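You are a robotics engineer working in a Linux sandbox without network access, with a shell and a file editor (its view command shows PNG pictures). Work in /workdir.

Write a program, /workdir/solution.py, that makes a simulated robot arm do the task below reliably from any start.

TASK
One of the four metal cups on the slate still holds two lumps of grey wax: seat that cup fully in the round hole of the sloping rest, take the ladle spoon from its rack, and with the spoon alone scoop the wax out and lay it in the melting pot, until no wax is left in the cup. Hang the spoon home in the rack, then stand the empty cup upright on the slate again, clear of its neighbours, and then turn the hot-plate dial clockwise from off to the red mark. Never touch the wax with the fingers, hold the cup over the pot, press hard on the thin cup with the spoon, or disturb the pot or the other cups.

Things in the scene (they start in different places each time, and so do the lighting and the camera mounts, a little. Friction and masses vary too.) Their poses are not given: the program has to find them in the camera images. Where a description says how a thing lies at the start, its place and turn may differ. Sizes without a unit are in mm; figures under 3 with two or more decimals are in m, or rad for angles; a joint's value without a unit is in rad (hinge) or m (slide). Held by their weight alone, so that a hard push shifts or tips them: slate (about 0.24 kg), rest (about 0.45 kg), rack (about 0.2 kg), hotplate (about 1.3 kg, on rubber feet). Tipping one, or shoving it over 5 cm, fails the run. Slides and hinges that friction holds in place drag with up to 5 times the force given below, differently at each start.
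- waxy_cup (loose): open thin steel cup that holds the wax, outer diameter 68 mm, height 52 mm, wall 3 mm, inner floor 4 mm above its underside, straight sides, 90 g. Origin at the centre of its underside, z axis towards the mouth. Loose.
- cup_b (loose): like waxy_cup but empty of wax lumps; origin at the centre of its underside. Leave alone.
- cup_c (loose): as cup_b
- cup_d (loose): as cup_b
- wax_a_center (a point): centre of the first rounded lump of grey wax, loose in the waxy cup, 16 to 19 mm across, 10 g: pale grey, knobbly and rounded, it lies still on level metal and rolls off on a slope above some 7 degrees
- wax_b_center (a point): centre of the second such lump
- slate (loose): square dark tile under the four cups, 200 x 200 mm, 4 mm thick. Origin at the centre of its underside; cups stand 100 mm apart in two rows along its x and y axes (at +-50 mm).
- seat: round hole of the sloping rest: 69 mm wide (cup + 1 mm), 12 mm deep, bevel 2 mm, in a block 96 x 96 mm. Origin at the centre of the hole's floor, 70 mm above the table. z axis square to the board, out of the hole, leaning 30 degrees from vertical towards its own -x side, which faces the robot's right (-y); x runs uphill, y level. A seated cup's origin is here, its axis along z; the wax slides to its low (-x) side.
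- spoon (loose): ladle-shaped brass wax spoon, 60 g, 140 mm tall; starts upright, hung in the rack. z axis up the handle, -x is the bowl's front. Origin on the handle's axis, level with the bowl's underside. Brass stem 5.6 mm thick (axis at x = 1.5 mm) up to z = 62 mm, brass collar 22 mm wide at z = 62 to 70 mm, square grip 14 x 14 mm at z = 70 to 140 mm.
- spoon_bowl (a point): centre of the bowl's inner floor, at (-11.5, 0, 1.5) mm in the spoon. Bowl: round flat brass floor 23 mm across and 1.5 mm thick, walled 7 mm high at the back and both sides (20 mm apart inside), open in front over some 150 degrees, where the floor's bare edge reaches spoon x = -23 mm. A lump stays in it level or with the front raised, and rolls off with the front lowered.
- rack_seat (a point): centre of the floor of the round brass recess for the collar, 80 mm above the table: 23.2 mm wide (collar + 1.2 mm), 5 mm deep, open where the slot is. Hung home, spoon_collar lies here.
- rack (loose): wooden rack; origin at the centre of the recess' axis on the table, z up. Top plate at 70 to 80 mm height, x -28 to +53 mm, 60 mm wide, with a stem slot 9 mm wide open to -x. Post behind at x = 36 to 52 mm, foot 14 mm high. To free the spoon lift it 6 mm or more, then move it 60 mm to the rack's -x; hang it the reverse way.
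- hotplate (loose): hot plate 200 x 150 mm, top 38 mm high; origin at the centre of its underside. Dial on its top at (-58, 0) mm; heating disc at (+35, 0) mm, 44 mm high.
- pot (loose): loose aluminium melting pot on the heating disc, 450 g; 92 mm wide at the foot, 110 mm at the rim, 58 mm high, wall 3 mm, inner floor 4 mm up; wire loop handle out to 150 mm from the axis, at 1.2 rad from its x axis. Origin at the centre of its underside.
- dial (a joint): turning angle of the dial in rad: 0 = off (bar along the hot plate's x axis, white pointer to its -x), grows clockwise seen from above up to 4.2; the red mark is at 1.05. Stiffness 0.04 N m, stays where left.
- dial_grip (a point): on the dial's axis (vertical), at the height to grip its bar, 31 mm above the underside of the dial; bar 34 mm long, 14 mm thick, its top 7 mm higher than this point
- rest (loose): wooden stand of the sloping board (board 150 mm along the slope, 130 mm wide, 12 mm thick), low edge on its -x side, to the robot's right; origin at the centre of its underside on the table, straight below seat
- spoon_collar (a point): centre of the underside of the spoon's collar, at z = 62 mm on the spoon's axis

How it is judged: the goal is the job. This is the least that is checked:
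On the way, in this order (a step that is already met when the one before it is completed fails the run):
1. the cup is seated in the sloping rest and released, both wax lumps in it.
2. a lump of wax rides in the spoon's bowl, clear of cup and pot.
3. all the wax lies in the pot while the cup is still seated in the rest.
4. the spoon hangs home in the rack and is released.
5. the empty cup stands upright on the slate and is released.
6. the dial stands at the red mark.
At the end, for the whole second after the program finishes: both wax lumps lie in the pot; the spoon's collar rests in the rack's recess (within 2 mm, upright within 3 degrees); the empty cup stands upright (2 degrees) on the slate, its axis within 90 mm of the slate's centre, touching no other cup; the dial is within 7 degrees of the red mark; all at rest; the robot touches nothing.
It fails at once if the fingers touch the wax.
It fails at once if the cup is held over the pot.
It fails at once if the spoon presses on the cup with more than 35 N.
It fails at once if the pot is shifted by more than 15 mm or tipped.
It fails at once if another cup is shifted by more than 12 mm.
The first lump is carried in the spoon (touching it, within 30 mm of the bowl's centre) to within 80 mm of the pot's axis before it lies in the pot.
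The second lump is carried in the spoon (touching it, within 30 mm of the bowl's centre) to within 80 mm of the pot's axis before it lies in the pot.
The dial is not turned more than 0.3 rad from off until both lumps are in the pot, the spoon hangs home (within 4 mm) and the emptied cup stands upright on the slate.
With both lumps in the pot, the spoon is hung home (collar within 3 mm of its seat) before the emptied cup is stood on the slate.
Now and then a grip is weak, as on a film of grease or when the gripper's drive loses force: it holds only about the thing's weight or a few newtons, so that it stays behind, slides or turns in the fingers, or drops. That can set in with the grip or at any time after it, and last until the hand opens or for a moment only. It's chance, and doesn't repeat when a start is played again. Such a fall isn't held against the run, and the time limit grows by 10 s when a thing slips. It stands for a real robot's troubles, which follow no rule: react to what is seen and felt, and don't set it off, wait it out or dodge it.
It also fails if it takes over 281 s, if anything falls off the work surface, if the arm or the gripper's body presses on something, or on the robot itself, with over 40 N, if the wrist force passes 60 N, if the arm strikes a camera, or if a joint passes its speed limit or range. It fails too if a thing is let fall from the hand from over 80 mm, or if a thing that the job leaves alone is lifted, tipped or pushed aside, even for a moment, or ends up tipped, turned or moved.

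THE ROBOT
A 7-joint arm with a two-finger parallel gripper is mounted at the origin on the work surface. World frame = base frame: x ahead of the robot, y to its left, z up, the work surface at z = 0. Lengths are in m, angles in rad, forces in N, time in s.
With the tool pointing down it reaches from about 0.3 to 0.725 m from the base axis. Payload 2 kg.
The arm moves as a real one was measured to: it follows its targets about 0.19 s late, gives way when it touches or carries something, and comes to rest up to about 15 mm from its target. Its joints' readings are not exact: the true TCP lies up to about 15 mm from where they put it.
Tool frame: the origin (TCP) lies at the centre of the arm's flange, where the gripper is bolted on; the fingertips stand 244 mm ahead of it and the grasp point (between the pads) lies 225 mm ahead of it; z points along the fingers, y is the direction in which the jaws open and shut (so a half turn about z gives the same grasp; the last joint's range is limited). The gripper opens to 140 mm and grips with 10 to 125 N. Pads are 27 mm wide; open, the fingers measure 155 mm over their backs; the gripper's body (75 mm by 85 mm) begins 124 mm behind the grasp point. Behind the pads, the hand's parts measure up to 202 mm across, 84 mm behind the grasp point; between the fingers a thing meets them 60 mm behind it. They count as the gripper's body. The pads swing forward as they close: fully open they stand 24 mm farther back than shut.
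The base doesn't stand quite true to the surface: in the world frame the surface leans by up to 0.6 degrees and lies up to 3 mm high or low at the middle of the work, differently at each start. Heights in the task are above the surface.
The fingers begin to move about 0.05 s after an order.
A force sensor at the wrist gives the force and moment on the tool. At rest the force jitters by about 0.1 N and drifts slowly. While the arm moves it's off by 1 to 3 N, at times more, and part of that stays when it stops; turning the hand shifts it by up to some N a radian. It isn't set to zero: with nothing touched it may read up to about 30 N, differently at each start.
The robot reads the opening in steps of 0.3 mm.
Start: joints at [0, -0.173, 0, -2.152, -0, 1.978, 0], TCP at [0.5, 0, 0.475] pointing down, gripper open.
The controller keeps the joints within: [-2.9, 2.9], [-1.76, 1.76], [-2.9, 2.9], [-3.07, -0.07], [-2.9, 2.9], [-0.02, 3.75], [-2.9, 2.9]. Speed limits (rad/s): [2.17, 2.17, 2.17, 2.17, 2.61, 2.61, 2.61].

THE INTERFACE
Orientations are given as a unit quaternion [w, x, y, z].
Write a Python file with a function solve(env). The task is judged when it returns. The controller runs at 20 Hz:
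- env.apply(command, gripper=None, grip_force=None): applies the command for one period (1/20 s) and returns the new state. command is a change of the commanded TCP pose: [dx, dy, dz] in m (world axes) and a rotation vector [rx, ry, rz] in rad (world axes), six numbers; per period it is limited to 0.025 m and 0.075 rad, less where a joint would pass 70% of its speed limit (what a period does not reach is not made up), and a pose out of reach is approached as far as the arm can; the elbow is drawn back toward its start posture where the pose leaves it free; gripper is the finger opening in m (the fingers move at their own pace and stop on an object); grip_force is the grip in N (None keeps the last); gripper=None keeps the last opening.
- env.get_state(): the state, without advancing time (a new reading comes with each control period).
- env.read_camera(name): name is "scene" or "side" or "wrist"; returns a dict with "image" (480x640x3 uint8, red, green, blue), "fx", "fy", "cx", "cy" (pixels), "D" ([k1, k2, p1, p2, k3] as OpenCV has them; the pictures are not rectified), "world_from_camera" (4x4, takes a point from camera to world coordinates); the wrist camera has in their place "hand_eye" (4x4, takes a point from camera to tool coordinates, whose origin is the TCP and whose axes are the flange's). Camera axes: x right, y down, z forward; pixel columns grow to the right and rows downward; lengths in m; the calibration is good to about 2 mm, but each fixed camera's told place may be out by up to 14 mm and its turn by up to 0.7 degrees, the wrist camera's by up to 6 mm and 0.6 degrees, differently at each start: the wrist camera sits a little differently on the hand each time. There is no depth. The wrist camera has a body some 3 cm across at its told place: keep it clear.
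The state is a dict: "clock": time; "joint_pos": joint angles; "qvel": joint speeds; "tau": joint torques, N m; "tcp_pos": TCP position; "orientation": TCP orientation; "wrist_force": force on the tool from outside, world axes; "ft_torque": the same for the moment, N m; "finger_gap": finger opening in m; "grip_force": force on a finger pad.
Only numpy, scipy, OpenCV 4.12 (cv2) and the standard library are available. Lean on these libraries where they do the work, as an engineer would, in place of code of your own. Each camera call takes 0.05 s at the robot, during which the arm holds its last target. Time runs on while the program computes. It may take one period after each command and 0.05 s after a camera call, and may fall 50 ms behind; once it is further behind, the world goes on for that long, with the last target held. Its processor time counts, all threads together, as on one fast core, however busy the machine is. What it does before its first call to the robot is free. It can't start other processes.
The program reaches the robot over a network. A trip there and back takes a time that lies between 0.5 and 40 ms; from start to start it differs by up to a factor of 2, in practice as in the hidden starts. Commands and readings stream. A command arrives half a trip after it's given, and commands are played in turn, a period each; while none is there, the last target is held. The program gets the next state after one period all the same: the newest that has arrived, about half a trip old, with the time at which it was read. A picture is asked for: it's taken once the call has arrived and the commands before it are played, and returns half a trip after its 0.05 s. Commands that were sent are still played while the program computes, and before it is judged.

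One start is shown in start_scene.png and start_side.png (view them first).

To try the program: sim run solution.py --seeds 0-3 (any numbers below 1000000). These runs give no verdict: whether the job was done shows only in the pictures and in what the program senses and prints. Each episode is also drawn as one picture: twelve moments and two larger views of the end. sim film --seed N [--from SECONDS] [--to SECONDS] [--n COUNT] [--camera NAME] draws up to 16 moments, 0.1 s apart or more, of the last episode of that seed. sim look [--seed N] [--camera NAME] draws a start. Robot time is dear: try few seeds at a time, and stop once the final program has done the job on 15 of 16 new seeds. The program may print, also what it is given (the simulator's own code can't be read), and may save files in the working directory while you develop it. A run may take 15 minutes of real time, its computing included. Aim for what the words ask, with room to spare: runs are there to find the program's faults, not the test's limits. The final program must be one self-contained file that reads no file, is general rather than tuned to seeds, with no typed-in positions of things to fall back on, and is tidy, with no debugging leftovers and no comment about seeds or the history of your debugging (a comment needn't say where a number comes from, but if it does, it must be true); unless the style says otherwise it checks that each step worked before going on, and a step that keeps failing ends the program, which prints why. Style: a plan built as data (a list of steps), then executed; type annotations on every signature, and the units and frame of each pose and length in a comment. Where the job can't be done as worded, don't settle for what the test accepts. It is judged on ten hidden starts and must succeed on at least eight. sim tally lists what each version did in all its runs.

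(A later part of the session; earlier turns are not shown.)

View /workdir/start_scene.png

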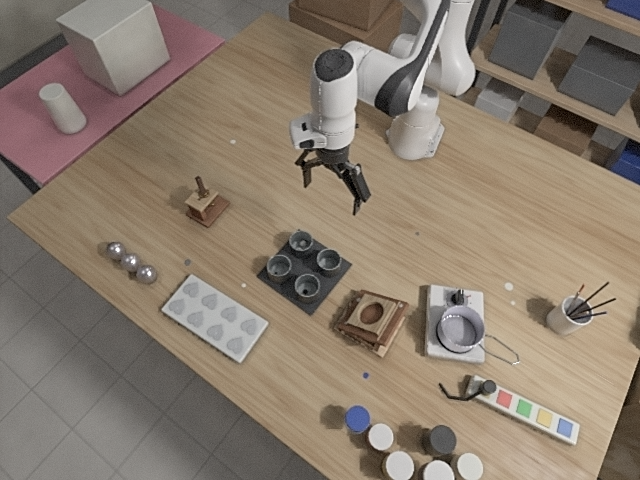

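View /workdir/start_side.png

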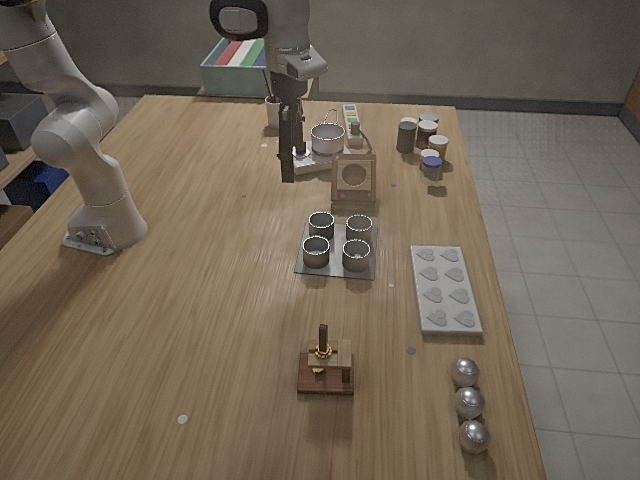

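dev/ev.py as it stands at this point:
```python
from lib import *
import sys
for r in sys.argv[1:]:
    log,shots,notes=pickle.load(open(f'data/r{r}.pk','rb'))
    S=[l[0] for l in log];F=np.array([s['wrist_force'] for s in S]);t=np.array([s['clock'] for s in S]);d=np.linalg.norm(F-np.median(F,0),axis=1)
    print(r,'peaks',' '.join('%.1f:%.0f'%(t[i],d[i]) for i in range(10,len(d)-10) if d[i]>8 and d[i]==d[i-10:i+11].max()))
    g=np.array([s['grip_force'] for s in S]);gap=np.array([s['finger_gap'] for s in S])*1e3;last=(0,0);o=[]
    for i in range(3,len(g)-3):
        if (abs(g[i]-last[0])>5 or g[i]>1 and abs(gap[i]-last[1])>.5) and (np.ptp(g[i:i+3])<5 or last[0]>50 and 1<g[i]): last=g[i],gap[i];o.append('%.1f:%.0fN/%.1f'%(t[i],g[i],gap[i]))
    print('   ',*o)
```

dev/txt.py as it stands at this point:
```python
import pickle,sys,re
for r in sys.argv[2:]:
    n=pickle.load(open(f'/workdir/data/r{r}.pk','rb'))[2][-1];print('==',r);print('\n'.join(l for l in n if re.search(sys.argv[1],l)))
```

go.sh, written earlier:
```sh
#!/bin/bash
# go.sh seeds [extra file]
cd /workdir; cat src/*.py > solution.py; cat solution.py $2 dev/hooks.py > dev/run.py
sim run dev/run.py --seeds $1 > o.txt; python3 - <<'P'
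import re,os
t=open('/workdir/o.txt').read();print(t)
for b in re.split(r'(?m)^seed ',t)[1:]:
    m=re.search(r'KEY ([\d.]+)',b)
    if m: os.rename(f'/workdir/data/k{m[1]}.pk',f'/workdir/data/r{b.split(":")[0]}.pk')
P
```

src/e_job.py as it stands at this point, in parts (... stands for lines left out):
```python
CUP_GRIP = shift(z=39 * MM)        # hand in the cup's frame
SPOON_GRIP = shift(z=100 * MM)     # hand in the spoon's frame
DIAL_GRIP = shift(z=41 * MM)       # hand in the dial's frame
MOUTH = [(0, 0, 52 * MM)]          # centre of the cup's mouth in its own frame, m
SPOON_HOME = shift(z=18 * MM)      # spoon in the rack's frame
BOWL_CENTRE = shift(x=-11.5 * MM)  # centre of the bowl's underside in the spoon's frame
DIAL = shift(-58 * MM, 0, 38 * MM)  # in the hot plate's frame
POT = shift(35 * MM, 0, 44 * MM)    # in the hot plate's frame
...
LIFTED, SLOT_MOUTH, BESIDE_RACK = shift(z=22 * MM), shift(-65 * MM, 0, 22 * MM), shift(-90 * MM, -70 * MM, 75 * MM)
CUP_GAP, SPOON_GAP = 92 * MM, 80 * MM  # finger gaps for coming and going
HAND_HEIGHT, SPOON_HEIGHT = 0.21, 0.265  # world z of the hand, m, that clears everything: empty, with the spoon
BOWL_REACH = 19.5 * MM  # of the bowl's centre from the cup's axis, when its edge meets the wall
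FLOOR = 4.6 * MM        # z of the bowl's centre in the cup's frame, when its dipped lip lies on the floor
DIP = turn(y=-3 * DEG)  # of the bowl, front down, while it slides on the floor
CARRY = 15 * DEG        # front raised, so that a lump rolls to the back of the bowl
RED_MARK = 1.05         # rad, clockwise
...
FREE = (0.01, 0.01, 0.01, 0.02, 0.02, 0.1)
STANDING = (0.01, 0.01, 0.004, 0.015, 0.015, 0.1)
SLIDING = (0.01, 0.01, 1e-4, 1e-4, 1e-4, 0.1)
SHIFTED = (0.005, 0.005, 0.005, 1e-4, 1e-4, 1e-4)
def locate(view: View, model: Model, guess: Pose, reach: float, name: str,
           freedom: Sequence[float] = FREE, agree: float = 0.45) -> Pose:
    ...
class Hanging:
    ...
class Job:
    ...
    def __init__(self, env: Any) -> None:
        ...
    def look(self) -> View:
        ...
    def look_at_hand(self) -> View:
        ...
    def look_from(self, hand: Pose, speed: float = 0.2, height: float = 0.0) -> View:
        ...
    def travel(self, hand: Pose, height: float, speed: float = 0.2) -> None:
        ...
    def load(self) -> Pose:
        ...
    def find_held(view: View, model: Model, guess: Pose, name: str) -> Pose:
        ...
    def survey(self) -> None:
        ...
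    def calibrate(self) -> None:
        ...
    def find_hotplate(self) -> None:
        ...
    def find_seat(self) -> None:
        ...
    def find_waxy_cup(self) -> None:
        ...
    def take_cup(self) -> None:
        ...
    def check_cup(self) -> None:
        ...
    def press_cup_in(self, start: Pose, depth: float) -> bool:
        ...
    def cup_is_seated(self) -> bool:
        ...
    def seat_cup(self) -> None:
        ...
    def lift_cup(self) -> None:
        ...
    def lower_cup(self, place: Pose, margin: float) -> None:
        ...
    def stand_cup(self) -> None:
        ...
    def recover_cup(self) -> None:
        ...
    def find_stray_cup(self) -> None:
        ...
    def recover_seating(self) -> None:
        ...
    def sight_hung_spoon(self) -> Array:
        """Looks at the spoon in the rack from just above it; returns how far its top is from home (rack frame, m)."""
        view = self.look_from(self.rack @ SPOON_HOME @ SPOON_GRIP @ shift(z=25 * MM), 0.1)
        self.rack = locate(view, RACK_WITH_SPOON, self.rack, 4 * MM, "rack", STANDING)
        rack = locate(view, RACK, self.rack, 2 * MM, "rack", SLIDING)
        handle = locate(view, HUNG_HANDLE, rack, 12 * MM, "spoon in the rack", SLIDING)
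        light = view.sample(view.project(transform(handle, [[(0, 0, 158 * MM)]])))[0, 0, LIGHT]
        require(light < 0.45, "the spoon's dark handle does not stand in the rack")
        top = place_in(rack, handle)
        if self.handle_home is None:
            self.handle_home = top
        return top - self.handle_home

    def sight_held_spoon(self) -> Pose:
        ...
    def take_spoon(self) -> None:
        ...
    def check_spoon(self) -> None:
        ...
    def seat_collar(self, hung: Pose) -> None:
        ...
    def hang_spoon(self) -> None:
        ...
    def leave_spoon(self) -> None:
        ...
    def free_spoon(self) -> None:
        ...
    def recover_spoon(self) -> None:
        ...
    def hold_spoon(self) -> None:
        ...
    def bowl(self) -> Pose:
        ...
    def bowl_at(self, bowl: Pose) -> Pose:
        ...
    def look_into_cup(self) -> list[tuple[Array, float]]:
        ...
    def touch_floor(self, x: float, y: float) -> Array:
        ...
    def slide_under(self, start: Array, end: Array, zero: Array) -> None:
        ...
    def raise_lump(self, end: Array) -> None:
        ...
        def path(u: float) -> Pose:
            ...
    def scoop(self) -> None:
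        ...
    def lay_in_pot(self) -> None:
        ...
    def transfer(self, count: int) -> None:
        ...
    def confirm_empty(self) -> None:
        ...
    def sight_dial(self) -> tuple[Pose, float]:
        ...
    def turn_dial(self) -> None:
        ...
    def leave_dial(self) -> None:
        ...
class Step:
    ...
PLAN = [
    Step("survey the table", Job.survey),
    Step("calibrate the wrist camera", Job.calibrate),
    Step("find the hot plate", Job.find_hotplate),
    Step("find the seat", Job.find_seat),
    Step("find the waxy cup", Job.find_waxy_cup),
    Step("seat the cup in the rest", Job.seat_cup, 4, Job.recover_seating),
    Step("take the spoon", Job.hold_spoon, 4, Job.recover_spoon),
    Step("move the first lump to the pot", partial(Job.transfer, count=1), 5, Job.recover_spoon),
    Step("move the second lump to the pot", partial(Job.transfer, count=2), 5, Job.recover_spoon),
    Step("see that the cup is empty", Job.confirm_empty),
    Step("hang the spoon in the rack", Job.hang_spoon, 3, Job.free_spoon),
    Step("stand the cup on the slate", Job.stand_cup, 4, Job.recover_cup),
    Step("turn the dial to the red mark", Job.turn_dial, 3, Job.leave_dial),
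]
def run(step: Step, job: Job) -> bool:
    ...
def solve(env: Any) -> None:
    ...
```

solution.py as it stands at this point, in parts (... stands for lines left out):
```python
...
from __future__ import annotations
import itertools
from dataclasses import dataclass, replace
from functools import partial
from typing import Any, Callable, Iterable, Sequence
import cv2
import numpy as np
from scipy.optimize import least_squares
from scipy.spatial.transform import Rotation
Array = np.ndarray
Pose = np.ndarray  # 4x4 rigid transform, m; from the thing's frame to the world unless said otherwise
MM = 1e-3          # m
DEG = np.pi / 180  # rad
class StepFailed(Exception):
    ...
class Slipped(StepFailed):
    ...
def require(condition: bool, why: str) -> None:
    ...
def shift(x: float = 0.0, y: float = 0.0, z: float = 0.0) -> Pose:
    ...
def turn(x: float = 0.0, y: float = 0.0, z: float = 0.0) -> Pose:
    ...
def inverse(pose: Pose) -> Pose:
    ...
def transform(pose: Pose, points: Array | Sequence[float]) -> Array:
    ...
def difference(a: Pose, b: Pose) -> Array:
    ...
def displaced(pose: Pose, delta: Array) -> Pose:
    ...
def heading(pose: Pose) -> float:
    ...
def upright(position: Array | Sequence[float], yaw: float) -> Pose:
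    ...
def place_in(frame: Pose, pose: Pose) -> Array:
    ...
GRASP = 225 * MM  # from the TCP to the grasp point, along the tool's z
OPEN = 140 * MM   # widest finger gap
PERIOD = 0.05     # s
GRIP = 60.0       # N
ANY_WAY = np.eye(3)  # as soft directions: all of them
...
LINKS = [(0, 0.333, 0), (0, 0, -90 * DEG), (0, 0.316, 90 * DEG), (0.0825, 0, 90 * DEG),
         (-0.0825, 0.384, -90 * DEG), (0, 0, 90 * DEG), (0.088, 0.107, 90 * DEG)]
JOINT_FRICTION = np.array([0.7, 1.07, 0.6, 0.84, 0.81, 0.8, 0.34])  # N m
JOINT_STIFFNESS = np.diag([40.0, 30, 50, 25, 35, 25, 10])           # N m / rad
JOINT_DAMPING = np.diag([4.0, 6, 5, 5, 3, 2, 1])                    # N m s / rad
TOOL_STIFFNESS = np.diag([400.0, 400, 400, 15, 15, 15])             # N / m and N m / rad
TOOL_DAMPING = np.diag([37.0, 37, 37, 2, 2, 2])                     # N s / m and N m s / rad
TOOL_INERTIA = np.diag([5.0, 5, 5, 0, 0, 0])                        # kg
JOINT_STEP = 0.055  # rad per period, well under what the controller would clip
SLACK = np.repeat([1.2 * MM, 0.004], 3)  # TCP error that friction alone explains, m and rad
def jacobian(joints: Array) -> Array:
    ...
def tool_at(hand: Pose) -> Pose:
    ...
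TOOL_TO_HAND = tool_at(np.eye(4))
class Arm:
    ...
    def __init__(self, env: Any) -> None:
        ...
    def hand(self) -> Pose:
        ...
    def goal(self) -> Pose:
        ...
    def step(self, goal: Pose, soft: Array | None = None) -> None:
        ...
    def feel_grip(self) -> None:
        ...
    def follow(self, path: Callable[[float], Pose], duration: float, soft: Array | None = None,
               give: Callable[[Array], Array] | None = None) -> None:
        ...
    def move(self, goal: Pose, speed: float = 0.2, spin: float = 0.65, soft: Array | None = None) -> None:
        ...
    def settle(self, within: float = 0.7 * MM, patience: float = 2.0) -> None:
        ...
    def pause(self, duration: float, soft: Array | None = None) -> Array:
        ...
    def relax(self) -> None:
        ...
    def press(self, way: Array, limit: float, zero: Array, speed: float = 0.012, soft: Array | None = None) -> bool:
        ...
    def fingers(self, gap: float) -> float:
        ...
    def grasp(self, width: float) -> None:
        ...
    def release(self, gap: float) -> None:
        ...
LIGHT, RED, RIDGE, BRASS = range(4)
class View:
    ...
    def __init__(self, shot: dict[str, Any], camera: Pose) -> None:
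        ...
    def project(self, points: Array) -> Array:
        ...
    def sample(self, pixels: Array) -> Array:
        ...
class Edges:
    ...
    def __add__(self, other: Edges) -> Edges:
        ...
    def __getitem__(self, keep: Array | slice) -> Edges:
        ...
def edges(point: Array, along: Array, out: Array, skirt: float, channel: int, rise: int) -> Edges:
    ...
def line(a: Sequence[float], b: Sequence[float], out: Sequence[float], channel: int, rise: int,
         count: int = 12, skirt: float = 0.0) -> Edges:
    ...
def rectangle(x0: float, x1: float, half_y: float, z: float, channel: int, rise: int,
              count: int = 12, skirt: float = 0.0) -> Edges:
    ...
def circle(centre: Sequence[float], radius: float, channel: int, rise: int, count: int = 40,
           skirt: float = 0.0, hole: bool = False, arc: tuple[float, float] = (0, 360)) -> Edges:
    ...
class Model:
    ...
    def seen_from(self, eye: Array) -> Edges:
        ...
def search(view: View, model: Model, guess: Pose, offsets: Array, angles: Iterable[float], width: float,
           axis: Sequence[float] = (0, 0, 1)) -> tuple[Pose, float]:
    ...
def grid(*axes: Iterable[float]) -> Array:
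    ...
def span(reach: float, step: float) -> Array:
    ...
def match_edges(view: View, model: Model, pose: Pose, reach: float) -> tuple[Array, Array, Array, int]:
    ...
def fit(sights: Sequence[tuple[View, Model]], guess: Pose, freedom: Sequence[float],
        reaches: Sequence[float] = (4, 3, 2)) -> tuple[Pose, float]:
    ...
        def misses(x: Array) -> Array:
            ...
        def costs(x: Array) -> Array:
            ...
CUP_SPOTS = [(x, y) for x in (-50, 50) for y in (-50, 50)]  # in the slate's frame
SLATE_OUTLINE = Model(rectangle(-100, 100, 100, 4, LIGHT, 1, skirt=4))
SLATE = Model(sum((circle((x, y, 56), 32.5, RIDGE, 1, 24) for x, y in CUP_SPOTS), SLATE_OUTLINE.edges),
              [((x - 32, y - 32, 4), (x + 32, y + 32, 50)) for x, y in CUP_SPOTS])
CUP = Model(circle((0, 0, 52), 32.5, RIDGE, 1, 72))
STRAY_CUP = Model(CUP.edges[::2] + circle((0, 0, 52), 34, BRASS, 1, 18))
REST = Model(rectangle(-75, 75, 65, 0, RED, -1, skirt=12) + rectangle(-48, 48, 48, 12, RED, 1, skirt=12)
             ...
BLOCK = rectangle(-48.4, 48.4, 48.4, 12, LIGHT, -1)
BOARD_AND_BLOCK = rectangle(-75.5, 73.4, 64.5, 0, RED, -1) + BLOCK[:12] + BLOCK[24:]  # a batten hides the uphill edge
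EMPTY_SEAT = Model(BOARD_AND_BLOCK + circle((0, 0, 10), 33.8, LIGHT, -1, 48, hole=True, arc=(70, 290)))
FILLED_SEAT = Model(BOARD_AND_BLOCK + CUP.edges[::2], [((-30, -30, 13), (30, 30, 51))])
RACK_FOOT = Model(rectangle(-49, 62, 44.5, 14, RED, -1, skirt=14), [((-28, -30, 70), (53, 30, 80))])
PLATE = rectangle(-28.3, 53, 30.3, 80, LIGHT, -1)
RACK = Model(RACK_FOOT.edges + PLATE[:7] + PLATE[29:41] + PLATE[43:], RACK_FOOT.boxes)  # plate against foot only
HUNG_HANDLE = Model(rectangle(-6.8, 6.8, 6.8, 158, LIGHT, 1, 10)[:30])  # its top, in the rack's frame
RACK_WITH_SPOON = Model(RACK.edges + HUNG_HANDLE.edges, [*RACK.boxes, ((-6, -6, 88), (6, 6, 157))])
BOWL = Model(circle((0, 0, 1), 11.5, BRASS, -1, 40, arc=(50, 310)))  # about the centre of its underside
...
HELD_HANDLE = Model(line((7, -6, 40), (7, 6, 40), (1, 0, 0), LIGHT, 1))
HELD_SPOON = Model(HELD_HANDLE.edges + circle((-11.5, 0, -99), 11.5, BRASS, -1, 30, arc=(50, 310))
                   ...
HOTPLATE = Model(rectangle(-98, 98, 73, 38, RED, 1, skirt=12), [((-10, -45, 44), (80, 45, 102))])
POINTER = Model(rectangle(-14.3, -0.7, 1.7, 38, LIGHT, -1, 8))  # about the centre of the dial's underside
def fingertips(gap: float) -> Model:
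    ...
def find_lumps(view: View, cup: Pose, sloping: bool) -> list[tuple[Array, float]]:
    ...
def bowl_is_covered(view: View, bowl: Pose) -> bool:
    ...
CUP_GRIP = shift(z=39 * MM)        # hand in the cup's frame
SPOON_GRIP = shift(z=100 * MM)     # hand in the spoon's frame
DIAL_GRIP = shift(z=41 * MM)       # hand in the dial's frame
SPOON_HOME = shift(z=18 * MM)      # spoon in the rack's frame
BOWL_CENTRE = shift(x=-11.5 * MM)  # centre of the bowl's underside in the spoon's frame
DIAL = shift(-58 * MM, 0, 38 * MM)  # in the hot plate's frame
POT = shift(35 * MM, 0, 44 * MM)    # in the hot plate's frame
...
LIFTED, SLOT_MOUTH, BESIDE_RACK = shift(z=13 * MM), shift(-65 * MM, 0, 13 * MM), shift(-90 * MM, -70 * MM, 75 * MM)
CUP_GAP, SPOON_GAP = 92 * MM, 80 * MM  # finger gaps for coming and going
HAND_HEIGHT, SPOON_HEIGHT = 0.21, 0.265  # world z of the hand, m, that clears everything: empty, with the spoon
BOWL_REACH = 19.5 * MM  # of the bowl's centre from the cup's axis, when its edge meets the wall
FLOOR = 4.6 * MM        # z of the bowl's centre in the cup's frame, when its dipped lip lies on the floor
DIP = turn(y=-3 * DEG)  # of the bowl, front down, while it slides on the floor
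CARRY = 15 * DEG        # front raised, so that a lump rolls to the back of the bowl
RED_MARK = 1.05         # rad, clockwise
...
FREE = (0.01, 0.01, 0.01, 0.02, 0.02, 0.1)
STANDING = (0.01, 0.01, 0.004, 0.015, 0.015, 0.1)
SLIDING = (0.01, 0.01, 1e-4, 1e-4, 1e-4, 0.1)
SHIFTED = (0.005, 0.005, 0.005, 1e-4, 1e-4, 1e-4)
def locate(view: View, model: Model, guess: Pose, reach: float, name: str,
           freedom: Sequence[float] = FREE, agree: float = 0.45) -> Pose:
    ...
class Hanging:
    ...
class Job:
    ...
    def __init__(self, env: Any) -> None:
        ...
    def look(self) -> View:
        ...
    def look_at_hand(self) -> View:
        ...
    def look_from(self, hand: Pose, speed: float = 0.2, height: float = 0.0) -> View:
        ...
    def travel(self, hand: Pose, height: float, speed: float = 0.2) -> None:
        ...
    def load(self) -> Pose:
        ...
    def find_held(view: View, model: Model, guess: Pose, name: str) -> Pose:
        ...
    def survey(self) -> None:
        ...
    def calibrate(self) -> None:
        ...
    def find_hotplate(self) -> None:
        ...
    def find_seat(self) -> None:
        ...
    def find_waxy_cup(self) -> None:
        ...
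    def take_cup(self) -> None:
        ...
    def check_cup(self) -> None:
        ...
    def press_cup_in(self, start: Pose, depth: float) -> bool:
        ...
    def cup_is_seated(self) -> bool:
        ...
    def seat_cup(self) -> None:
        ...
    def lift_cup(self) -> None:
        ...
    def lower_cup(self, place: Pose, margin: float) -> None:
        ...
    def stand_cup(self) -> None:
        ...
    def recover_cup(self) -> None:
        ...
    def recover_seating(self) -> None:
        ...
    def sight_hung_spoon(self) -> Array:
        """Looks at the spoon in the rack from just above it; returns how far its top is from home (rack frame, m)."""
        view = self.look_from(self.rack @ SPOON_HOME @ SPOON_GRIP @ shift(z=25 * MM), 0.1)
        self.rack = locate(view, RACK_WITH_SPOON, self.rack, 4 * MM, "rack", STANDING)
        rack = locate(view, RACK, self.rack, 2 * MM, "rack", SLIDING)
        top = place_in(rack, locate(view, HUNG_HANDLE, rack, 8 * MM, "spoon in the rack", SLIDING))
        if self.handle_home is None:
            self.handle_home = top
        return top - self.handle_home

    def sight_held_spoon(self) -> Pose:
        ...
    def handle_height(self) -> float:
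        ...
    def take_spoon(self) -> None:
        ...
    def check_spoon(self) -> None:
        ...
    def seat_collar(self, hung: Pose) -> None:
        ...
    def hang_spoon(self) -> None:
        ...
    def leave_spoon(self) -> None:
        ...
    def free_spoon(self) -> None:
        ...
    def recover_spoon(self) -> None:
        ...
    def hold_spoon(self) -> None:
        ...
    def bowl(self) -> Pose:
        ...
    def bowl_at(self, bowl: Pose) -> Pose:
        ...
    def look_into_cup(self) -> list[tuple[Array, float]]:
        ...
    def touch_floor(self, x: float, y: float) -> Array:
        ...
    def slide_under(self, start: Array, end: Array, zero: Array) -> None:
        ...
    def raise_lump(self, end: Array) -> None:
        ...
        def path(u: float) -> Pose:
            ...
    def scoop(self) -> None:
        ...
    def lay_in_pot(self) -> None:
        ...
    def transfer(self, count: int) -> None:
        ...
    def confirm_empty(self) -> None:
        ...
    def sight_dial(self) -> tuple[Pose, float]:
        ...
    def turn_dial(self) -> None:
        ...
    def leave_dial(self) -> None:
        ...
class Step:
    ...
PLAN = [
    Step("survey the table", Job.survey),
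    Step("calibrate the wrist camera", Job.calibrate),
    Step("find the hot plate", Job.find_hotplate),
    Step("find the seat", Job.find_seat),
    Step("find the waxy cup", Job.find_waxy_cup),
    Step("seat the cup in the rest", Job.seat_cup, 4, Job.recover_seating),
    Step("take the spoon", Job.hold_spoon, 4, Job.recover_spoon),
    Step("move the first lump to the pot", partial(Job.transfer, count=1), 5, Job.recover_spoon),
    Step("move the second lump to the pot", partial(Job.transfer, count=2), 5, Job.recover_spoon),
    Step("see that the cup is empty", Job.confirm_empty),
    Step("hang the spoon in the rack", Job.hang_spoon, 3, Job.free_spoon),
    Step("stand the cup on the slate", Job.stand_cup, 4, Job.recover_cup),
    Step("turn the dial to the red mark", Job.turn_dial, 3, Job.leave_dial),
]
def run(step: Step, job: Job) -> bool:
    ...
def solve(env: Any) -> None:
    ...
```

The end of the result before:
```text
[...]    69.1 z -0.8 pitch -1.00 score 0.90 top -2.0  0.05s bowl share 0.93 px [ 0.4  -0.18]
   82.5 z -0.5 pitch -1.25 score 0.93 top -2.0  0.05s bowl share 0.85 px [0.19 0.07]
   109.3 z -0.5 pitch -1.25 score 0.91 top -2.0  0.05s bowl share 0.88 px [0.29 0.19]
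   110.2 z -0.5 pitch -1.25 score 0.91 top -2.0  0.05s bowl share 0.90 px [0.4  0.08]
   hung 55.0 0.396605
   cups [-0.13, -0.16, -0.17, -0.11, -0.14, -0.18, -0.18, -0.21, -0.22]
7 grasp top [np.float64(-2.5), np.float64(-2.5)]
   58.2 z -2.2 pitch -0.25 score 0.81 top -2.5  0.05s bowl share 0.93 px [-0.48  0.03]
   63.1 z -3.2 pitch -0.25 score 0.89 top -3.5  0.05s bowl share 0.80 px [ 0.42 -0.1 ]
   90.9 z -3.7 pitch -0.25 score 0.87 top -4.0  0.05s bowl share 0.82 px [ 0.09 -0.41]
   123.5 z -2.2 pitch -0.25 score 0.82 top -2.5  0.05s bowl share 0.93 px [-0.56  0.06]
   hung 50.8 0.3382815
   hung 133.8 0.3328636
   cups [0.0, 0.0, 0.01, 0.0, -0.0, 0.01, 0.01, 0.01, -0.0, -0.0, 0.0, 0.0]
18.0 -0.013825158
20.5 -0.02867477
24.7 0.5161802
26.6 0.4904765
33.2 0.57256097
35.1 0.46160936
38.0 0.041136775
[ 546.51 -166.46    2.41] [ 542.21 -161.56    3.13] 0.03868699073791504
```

```bash
cd /workdir && python3 - <<'E'
exec(open('dev/sub.py').read())
between(J,"        handle = locate(view, HUNG_HANDLE","        if self.handle_home is None",'''        top = place_in(rack, locate(view, HUNG_HANDLE, rack, 12 * MM, "spoon in the rack", SLIDING, 0.55))
''')
E
cat > dev/rep.sh <<'E'
cd /workdir; python3 dev/ev.py $@; python3 dev/txt.py 'press_cup|collar|hung|slide_|sight_dial|HELD' $@ | awk '/==/{printf "\n%s\n",$0;next}{printf "%s | ",$0}'
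E
dev/go.sh 9,11-13; bash dev/rep.sh 9 11 12 13
```

```text
seed 9: ran (158.14 s, 2.62 s of it while the program computed)
  peaks (forces smoothed over 0.04 s; joint_speed as a share of its limit): {'wrist_N': 6.65, 'joint_speed': 0.47}
  printed:
    Done after 157 s.
    KEY 1.02066
seed 11: ran (168.3 s, 2.62 s of it while the program computed)
  peaks (forces smoothed over 0.04 s; joint_speed as a share of its limit): {'wrist_N': 6.43, 'joint_speed': 0.47}
  printed:
    21.2 s: seat the cup in the rest: the grip has lost its force
    Done after 167 s.
    KEY 0.99914
seed 12: ran (164.37 s, 2.6 s of it while the program computed)
  peaks (forces smoothed over 0.04 s; joint_speed as a share of its limit): {'wrist_N': 7.11, 'joint_speed': 0.47}
  printed:
    Done after 163 s.
    KEY 1.00713
seed 13: ran (163.42 s, 2.58 s of it while the program computed)
  peaks (forces smoothed over 0.04 s; joint_speed as a share of its limit): {'wrist_N': 5.02, 'joint_speed': 0.47}
  printed:
    Done after 162 s.
    KEY 1.03831
seed 9 drawn, picture: /workdir/pics/film_57_9.png
seed 11 drawn, picture: /workdir/pics/film_57_11.png
seed 12 drawn, picture: /workdir/pics/film_57_12.png
seed 13 drawn, picture: /workdir/pics/film_57_13.png
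4 run

9 peaks 
    20.1:61N/65.1 29.4:0N/69.2 40.7:58N/13.9 103.9:58N/13.3 121.5:0N/17.4 130.6:61N/65.1 137.6:0N/69.2 148.8:58N/11.1 152.9:0N/15.2
11 peaks 
    20.7:57N/65.1 20.9:12N/66.7 22.4:0N/68.9 27.1:56N/65.1 36.0:61N/64.8 37.9:4N/67.0 49.9:58N/13.3 128.9:0N/15.5 139.9:57N/65.1 147.7:5N/67.0 158.9:58N/11.1 163.0:13N/13.6 163.0:0N/25.3
12 peaks 
    20.8:58N/64.8 22.4:39N/65.7 22.4:33N/65.7 33.0:0N/70.2 45.3:58N/13.9 124.4:0N/17.7 134.8:58N/64.8 143.2:0N/68.9 154.7:1N/16.1 155.0:58N/11.4 159.1:0N/15.5
13 peaks 20.8:10 134.8:10
    20.9:61N/64.8 33.0:37N/65.7 33.0:0N/76.8 44.4:58N/13.0 125.3:14N/13.9 125.4:0N/25.0 134.9:61N/64.8 141.8:37N/65.7 141.8:0N/76.8 154.1:55N/11.4 158.1:40N/12.3 158.2:0N/23.1

== 9
29.1 press_cup_in [ 2.13 -1.2  -1.23] | 37.8 sight_hung_spoon [0. 0. 0.] | 45.8 HELD 19 z -2.2 pitch -0.25 score 0.73 top -2.5 | 59.4 slide_under [-19.38   0.44   5.17] | 88.5 slide_under [-18.66  -3.78   4.16] | 113.9 HELD 33 z -2.2 pitch -0.25 score 0.70 top -2.5 | 121.5 seat_collar [ 0.58 -0.33 -0.03] | 123.0 sight_hung_spoon [ 0.38 -0.1   0.01] | 144.6 sight_dial -0.5 | 156.6 sight_dial 61.7 | 
== 11
37.6 press_cup_in [ 4.81 -3.44 -4.11] | 47.4 sight_hung_spoon [0. 0. 0.] | 55.4 HELD 22 z -3.2 pitch -0.25 score 0.84 top -3.5 | 68.2 slide_under [-16.89   9.2    3.96] | 95.7 slide_under [-18.71  -6.47   4.1 ] | 119.8 HELD 36 z -3.2 pitch -0.25 score 0.85 top -3.5 | 128.8 seat_collar [ 0.74 -0.2  -0.13] | 130.3 sight_hung_spoon [ 0.92 -0.13 -0.  ] | 155.3 sight_dial -0.9 | 166.7 sight_dial 59.5 | 
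== 12
32.7 press_cup_in [  5.09  -4.32 -12.48] | 42.2 sight_hung_spoon [0. 0. 0.] | 50.7 HELD 19 z -0.4 pitch -0.50 score 0.72 top -1.0 | 64.7 slide_under [-17.92  -8.22   4.14] | 91.3 slide_under [-18.69   5.97   4.42] | 115.4 HELD 33 z -0.4 pitch -0.50 score 0.73 top -1.0 | 124.3 seat_collar [ 0.69 -0.13 -0.04] | 125.8 sight_hung_spoon [0.03 0.07 0.  ] | 151.0 sight_dial -0.5 | 162.8 sight_dial 59.6 | 
== 13
28.4 press_cup_in [ 2.35 -0.18  9.95] | 32.7 press_cup_in [ 4.32 -3.36 -2.85] | 42.0 sight_hung_spoon [0. 0. 0.] | 49.3 HELD 19 z 0.3 pitch -0.25 score 0.67 top 0.0 | 61.7 slide_under [-17.97   5.28   4.04] | 90.0 slide_under [-17.73  -7.31   4.1 ] | 114.9 HELD 33 z 0.3 pitch -0.25 score 0.67 top 0.0 | 125.2 seat_collar [-0.09  1.22 -0.07] | 126.9 sight_hung_spoon [-0.07 -0.08  0.  ] | 149.5 sight_dial -0.7 | 161.8 sight_dial 59.6 |
```

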